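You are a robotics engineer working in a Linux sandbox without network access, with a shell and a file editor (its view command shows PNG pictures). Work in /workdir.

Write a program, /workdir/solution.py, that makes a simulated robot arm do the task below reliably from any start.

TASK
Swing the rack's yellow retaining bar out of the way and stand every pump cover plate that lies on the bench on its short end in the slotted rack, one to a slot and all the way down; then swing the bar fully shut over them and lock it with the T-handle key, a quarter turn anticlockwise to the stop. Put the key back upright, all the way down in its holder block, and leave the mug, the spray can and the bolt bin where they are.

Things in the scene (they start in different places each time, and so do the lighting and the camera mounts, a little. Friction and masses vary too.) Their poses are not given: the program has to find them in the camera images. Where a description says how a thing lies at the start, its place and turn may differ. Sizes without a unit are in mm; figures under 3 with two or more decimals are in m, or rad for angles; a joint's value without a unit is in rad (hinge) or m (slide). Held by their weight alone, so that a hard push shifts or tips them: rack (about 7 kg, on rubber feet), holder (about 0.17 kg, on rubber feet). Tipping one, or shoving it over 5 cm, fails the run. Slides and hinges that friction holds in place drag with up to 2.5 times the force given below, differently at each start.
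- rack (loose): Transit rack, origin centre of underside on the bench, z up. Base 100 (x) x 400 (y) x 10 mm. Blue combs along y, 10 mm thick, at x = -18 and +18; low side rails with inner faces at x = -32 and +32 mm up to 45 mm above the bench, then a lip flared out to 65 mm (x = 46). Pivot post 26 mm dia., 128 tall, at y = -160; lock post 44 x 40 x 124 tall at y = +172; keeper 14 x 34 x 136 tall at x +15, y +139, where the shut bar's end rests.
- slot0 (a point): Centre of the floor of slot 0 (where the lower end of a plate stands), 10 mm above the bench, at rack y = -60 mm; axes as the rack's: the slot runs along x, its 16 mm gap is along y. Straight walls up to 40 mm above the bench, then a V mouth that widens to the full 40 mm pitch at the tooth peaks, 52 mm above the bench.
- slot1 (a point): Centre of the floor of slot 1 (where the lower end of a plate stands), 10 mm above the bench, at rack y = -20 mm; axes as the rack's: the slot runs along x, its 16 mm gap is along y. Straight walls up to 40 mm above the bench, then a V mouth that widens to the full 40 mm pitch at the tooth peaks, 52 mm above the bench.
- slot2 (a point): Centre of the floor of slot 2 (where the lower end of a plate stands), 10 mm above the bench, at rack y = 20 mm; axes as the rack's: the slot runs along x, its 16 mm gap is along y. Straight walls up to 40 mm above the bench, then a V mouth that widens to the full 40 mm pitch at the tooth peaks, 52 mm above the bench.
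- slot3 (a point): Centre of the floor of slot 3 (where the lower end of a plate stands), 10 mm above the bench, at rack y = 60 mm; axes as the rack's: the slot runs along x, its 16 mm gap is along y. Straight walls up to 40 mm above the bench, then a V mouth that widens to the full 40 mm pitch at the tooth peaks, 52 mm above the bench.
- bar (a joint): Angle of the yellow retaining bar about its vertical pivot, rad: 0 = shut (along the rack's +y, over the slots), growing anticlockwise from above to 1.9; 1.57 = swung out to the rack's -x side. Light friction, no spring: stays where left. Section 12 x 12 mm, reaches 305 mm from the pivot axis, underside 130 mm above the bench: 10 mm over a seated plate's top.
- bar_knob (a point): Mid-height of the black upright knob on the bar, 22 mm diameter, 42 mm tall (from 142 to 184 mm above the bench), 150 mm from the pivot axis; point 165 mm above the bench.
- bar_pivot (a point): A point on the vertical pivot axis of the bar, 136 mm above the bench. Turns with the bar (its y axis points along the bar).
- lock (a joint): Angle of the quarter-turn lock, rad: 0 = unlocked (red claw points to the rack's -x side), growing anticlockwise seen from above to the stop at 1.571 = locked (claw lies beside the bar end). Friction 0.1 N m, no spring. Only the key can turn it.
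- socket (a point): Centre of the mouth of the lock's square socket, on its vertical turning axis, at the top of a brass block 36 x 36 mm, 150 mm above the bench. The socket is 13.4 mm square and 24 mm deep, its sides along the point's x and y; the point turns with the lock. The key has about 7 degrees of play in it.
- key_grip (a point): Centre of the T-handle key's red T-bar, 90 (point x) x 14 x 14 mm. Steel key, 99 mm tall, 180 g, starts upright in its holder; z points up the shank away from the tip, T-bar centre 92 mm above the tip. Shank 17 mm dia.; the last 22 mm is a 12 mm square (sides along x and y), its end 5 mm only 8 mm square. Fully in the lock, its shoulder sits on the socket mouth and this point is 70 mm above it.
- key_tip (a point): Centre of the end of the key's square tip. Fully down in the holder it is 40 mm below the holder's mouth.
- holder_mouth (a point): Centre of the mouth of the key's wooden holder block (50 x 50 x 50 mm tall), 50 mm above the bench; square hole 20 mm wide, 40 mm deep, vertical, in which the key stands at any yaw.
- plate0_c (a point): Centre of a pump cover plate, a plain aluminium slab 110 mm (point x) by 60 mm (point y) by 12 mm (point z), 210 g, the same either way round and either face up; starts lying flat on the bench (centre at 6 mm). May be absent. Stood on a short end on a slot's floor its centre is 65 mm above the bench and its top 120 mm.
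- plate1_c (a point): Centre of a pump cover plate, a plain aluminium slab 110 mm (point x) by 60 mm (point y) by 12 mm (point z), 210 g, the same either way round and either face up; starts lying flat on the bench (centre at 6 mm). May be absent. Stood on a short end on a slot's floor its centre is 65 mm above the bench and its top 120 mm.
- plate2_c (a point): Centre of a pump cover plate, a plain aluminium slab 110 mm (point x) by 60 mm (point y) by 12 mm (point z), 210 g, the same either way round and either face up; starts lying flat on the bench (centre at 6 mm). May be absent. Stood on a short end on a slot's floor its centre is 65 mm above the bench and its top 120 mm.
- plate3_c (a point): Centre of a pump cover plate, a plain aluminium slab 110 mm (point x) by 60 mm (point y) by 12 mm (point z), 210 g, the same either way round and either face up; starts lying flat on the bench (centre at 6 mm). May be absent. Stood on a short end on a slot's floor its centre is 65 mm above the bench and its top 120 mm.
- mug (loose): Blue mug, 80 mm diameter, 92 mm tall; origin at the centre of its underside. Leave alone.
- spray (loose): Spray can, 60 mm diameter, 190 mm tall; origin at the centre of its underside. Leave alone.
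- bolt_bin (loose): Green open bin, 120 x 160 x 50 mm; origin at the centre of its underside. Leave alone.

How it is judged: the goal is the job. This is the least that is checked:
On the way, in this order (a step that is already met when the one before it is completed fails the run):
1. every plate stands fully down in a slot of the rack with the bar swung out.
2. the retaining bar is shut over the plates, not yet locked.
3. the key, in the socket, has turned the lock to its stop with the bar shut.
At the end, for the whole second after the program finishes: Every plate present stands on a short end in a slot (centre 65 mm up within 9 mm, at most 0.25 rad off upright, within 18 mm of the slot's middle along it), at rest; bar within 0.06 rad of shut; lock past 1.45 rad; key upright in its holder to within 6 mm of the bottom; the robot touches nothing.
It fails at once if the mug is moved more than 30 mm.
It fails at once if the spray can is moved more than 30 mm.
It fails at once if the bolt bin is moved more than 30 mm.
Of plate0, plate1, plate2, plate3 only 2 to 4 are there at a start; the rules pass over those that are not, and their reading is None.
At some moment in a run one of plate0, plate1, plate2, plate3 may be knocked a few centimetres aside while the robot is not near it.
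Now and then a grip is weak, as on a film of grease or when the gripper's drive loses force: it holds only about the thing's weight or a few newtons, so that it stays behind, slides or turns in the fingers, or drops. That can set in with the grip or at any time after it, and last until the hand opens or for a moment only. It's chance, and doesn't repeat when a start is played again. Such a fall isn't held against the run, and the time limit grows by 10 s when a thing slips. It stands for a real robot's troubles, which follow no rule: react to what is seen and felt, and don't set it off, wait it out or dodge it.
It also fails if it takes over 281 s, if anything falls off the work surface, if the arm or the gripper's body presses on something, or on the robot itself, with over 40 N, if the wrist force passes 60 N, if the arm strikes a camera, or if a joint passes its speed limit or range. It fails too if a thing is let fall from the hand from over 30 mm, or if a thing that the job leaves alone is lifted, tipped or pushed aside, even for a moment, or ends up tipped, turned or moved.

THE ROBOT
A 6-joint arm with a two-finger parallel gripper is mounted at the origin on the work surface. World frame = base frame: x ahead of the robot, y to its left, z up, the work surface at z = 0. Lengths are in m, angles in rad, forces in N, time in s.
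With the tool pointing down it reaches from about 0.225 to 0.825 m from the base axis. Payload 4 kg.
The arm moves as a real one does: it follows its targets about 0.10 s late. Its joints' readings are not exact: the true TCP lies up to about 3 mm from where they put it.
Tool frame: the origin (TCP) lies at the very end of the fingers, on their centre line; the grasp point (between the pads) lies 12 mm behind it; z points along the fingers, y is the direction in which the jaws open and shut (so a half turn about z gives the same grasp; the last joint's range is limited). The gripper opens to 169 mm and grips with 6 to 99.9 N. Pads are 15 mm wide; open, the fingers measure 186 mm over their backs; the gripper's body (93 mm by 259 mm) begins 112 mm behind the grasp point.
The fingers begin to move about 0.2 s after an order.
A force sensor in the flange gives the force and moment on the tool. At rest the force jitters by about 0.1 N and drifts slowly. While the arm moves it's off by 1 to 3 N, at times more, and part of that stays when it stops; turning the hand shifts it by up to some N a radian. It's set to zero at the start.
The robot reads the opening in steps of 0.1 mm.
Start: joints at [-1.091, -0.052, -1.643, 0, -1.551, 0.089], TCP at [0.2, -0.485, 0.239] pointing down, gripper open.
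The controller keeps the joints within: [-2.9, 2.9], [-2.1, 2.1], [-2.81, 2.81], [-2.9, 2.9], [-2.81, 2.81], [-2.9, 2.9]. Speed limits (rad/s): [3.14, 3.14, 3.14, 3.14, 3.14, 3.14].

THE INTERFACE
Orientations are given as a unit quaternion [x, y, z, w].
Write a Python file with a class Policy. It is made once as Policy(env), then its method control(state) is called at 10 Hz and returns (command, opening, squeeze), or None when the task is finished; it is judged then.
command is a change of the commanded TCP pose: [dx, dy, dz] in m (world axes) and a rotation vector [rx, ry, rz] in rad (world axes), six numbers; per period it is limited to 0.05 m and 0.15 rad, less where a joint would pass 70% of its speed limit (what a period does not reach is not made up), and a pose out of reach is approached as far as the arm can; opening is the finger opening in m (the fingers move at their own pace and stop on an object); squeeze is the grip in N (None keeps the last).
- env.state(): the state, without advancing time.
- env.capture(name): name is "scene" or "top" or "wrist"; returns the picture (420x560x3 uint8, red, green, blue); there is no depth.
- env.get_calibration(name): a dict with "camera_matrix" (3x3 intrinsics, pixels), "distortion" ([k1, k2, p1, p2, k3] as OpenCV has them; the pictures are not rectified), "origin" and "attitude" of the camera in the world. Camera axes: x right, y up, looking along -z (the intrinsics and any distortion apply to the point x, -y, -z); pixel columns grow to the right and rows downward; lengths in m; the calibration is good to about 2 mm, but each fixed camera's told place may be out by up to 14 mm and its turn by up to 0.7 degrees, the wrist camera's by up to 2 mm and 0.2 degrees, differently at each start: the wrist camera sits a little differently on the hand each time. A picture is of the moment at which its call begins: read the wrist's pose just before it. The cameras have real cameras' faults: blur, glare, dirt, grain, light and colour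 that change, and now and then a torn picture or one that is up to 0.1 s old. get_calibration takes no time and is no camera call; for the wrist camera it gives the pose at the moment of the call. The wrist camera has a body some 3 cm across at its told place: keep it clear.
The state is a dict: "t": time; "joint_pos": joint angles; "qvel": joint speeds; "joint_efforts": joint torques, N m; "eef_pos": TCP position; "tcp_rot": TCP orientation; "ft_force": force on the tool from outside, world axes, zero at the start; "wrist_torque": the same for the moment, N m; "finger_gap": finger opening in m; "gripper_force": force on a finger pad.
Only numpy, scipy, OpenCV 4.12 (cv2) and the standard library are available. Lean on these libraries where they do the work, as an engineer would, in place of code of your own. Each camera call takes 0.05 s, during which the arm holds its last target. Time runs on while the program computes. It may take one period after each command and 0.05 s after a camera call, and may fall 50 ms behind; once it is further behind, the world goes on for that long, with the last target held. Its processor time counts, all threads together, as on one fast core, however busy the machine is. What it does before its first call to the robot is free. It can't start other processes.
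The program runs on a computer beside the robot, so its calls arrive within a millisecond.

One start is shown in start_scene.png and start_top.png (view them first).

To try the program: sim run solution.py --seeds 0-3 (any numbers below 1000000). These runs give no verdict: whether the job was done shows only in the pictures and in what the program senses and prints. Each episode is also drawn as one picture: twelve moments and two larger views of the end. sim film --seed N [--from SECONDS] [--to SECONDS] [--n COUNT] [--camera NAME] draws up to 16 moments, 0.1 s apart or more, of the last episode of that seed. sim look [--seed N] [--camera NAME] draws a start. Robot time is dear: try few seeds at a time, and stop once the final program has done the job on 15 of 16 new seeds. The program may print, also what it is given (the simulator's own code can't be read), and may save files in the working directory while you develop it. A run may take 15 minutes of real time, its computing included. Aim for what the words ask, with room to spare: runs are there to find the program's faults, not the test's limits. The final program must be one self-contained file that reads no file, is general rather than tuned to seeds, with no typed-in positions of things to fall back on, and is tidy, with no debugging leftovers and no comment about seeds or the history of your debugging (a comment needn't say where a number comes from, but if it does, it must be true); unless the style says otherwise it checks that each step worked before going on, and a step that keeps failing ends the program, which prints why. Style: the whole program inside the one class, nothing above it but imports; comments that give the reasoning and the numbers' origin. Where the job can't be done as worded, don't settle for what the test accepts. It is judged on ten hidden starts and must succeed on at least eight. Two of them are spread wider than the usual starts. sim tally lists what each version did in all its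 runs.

View /workdir/start_scene.png

View /workdir/start_top.png

```bash
cd /workdir; ls -la; sim --help; sim run --help; sim film --help; sim look --help; nproc; python3 -c "import sys,scipy,cv2,numpy;print(sys.version,scipy.__version__,cv2.__version__,numpy.__version__)"; pip list 2>/dev/null
```

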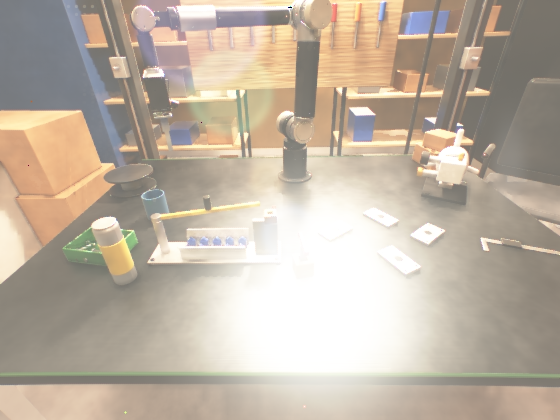

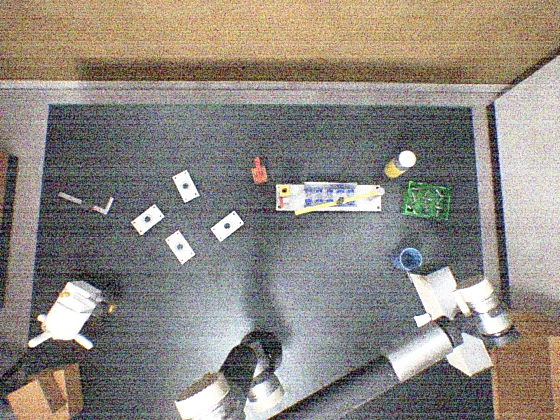

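```text
total 804
drwxr-xr-x  3 agent agent   4096 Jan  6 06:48 .
drwxr-xr-x 23 root  root    4096 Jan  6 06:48 ..
drwxr-xr-x  2 agent agent   4096 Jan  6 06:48 pics
-rw-r--r--  1 agent agent 219281 Jan  1  1970 start_scene.png
-rw-r--r--  1 agent agent 587154 Jan  1  1970 start_top.png
usage: sim [-h] {run,look,film,tally} ...

positional arguments:
  {run,look,film,tally}

options:
  -h, --help            show this help message and exit
usage: sim run [-h] [--seeds SEEDS] [--film] program

positional arguments:
  program

options:
  -h, --help     show this help message and exit
  --seeds SEEDS
  --film
usage: sim film [-h] [--seed SEED] [--from START] [--to STOP] [--n N]
                [--camera CAMERA]

options:
  -h, --help       show this help message and exit
  --seed SEED
  --from START
  --to STOP
  --n N
  --camera CAMERA
usage: sim look [-h] [--seed SEED] [--camera CAMERA]

options:
  -h, --help       show this help message and exit
  --seed SEED
  --camera CAMERA
4
3.13.15 (main, Aug  5 2026, 12:25:43) [GCC 15.3.0] 1.16.1 4.12.0 2.3.5
```

```bash
cd /workdir; sim tally; for s in 1 2 3; do for c in top scene wrist; do sim look --seed $s --camera $c; done; done; ls -la pics
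```

```text
no runs yet
picture: /workdir/pics/look_1.png
picture: /workdir/pics/look_2.png
picture: /workdir/pics/look_3.png
picture: /workdir/pics/look_4.png
picture: /workdir/pics/look_5.png
picture: /workdir/pics/look_6.png
picture: /workdir/pics/look_7.png
picture: /workdir/pics/look_8.png
picture: /workdir/pics/look_9.png
total 2532
drwxr-xr-x 2 agent agent   4096 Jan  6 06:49 .
drwxr-xr-x 3 agent agent   4096 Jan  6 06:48 ..
-rw-r--r-- 1 agent agent 271452 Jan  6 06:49 look_1.png
-rw-r--r-- 1 agent agent 268485 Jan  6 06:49 look_2.png
-rw-r--r-- 1 agent agent 237749 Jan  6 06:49 look_3.png
-rw-r--r-- 1 agent agent 476386 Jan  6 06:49 look_4.png
-rw-r--r-- 1 agent agent 261202 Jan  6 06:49 look_5.png
-rw-r--r-- 1 agent agent 220284 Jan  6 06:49 look_6.png
-rw-r--r-- 1 agent agent 340328 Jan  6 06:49 look_7.png
-rw-r--r-- 1 agent agent 253243 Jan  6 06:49 look_8.png
-rw-r--r-- 1 agent agent 233521 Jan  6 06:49 look_9.png
```

```bash
cd /workdir; python3 -c "
import cv2,numpy as np
im=[cv2.imread(f'pics/look_{i}.png') for i in range(1,10)]
print([i.shape for i in im])
cv2.imwrite('m.png',np.vstack([np.hstack(im[3*i:3*i+3]) for i in range(3)]))"
```

View /workdir/m.png

```text
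[(420, 560, 3), (420, 560, 3), (420, 560, 3), (420, 560, 3), (420, 560, 3), (420, 560, 3), (420, 560, 3), (420, 560, 3), (420, 560, 3)]
```

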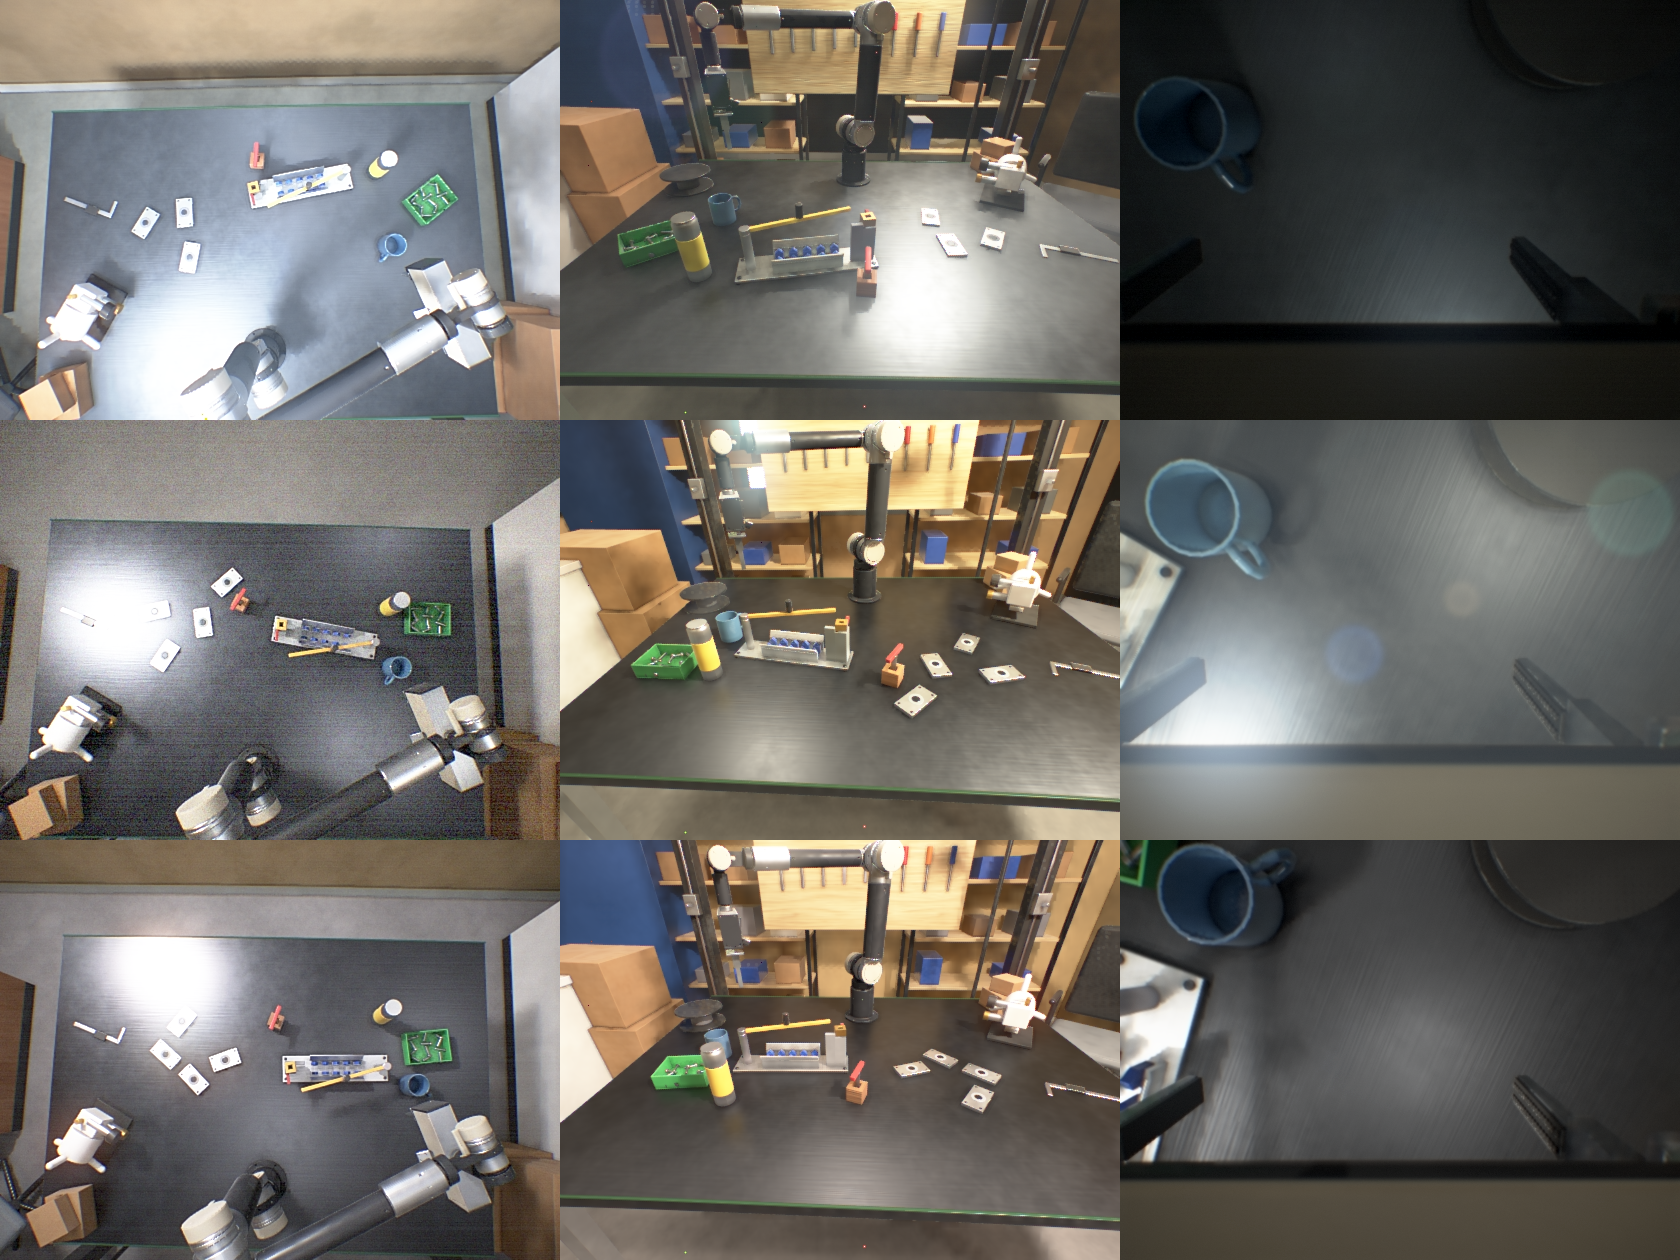

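```bash
cd /workdir; mkdir -p d; cat > probe.py <<'E'
import numpy as np, cv2, pickle
from scipy.spatial.transform import Rotation as R
class Policy:
    def __init__(s,env):
        s.env=env; s.g=s.run()
    def control(s,st):
        s.st=st
        return next(s.g,None)
    def run(s):
        np.set_printoptions(precision=4,suppress=True)
        print(s.st)
        for n in ['top','scene','wrist']: print(n,s.env.get_calibration(n))
        Rt=R.from_quat(s.st['tcp_rot']); c=s.env.get_calibration('wrist')
        print(Rt.as_matrix()); print(Rt.inv().apply(c['origin']-s.st['eef_pos'])); print((Rt.inv()*R.from_quat(c['attitude'])).as_matrix())
        yield [0]*6,0.169,20
E
sim run probe.py --seeds 1
```

```text
seed 1: ran (1.4 s)
  peaks (forces smoothed over 0.04 s; joint_speed as a share of its limit): {'wrist_N': 0.01, 'joint_speed': 0.0}
  printed:
    {'t': 0.0, 'joint_pos': array([-1.0913, -0.0525, -1.6433,  0.0035, -1.5492,  0.0888]), 'qvel': array([ 0.0001,  0.0007, -0.0025, -0.0004,  0.0039,  0.0034]), 'joint_efforts': array([  1.6756, -24.7699,  26.6767,  -1.348 ,   0.0033,   0.1129]), 'eef_pos': array([ 0.2015, -0.4853,  0.2383]), 'tcp_rot': array([ 0.8309, -0.5564,  0.0016, -0.0012]), 'ft_force': array([0., 0., 0.]), 'wrist_torque': array([0.0103, 0.0069, 0.0039]), 'gripper_force': 0.0, 'finger_gap': 0.169065}
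    top {'camera_matrix': array([[343.7175,   0.    , 281.565 ],
           [  0.    , 343.1925, 212.7812],
           [  0.    ,   0.    ,   1.    ]]), 'distortion': array([-0.0536,  0.0599,  0.0004,  0.0013, -0.0205]), 'origin': array([ 0.3416, -0.0655,  1.3103]), 'attitude': array([-0.0452,  0.04  ,  0.7129, -0.6986])}
    scene {'camera_matrix': array([[288.3222,   0.    , 279.5   ],
           [  0.    , 288.3222, 209.5   ],
           [  0.    ,   0.    ,   1.    ]]), 'distortion': array([-0.0091,  0.0116,  0.    ,  0.    ,  0.    ]), 'origin': array([ 1.2724, -0.0545,  0.5523]), 'attitude': array([0.3551, 0.3531, 0.6185, 0.6055])}
    wrist {'camera_matrix': array([[425.705 ,   0.    , 278.8583],
           [  0.    , 425.705 , 205.1483],
           [  0.    ,   0.    ,   1.    ]]), 'distortion': array([0., 0., 0., 0., 0.]), 'origin': array([ 0.2065, -0.5616,  0.4623]), 'attitude': array([ 0.0188, -0.1057,  0.9754, -0.1926])}
    [[ 0.3808 -0.9246  0.0039]
     [-0.9247 -0.3808  0.0002]
     [ 0.0013 -0.0037 -1.    ]]
    [ 0.0727  0.0235 -0.224 ]
    [[-0.0013  0.9767  0.2147]
     [ 1.      0.0011  0.0007]
     [ 0.0004  0.2147 -0.9767]]
seed 1 drawn, picture: /workdir/pics/film_1_1.png
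1 run
```

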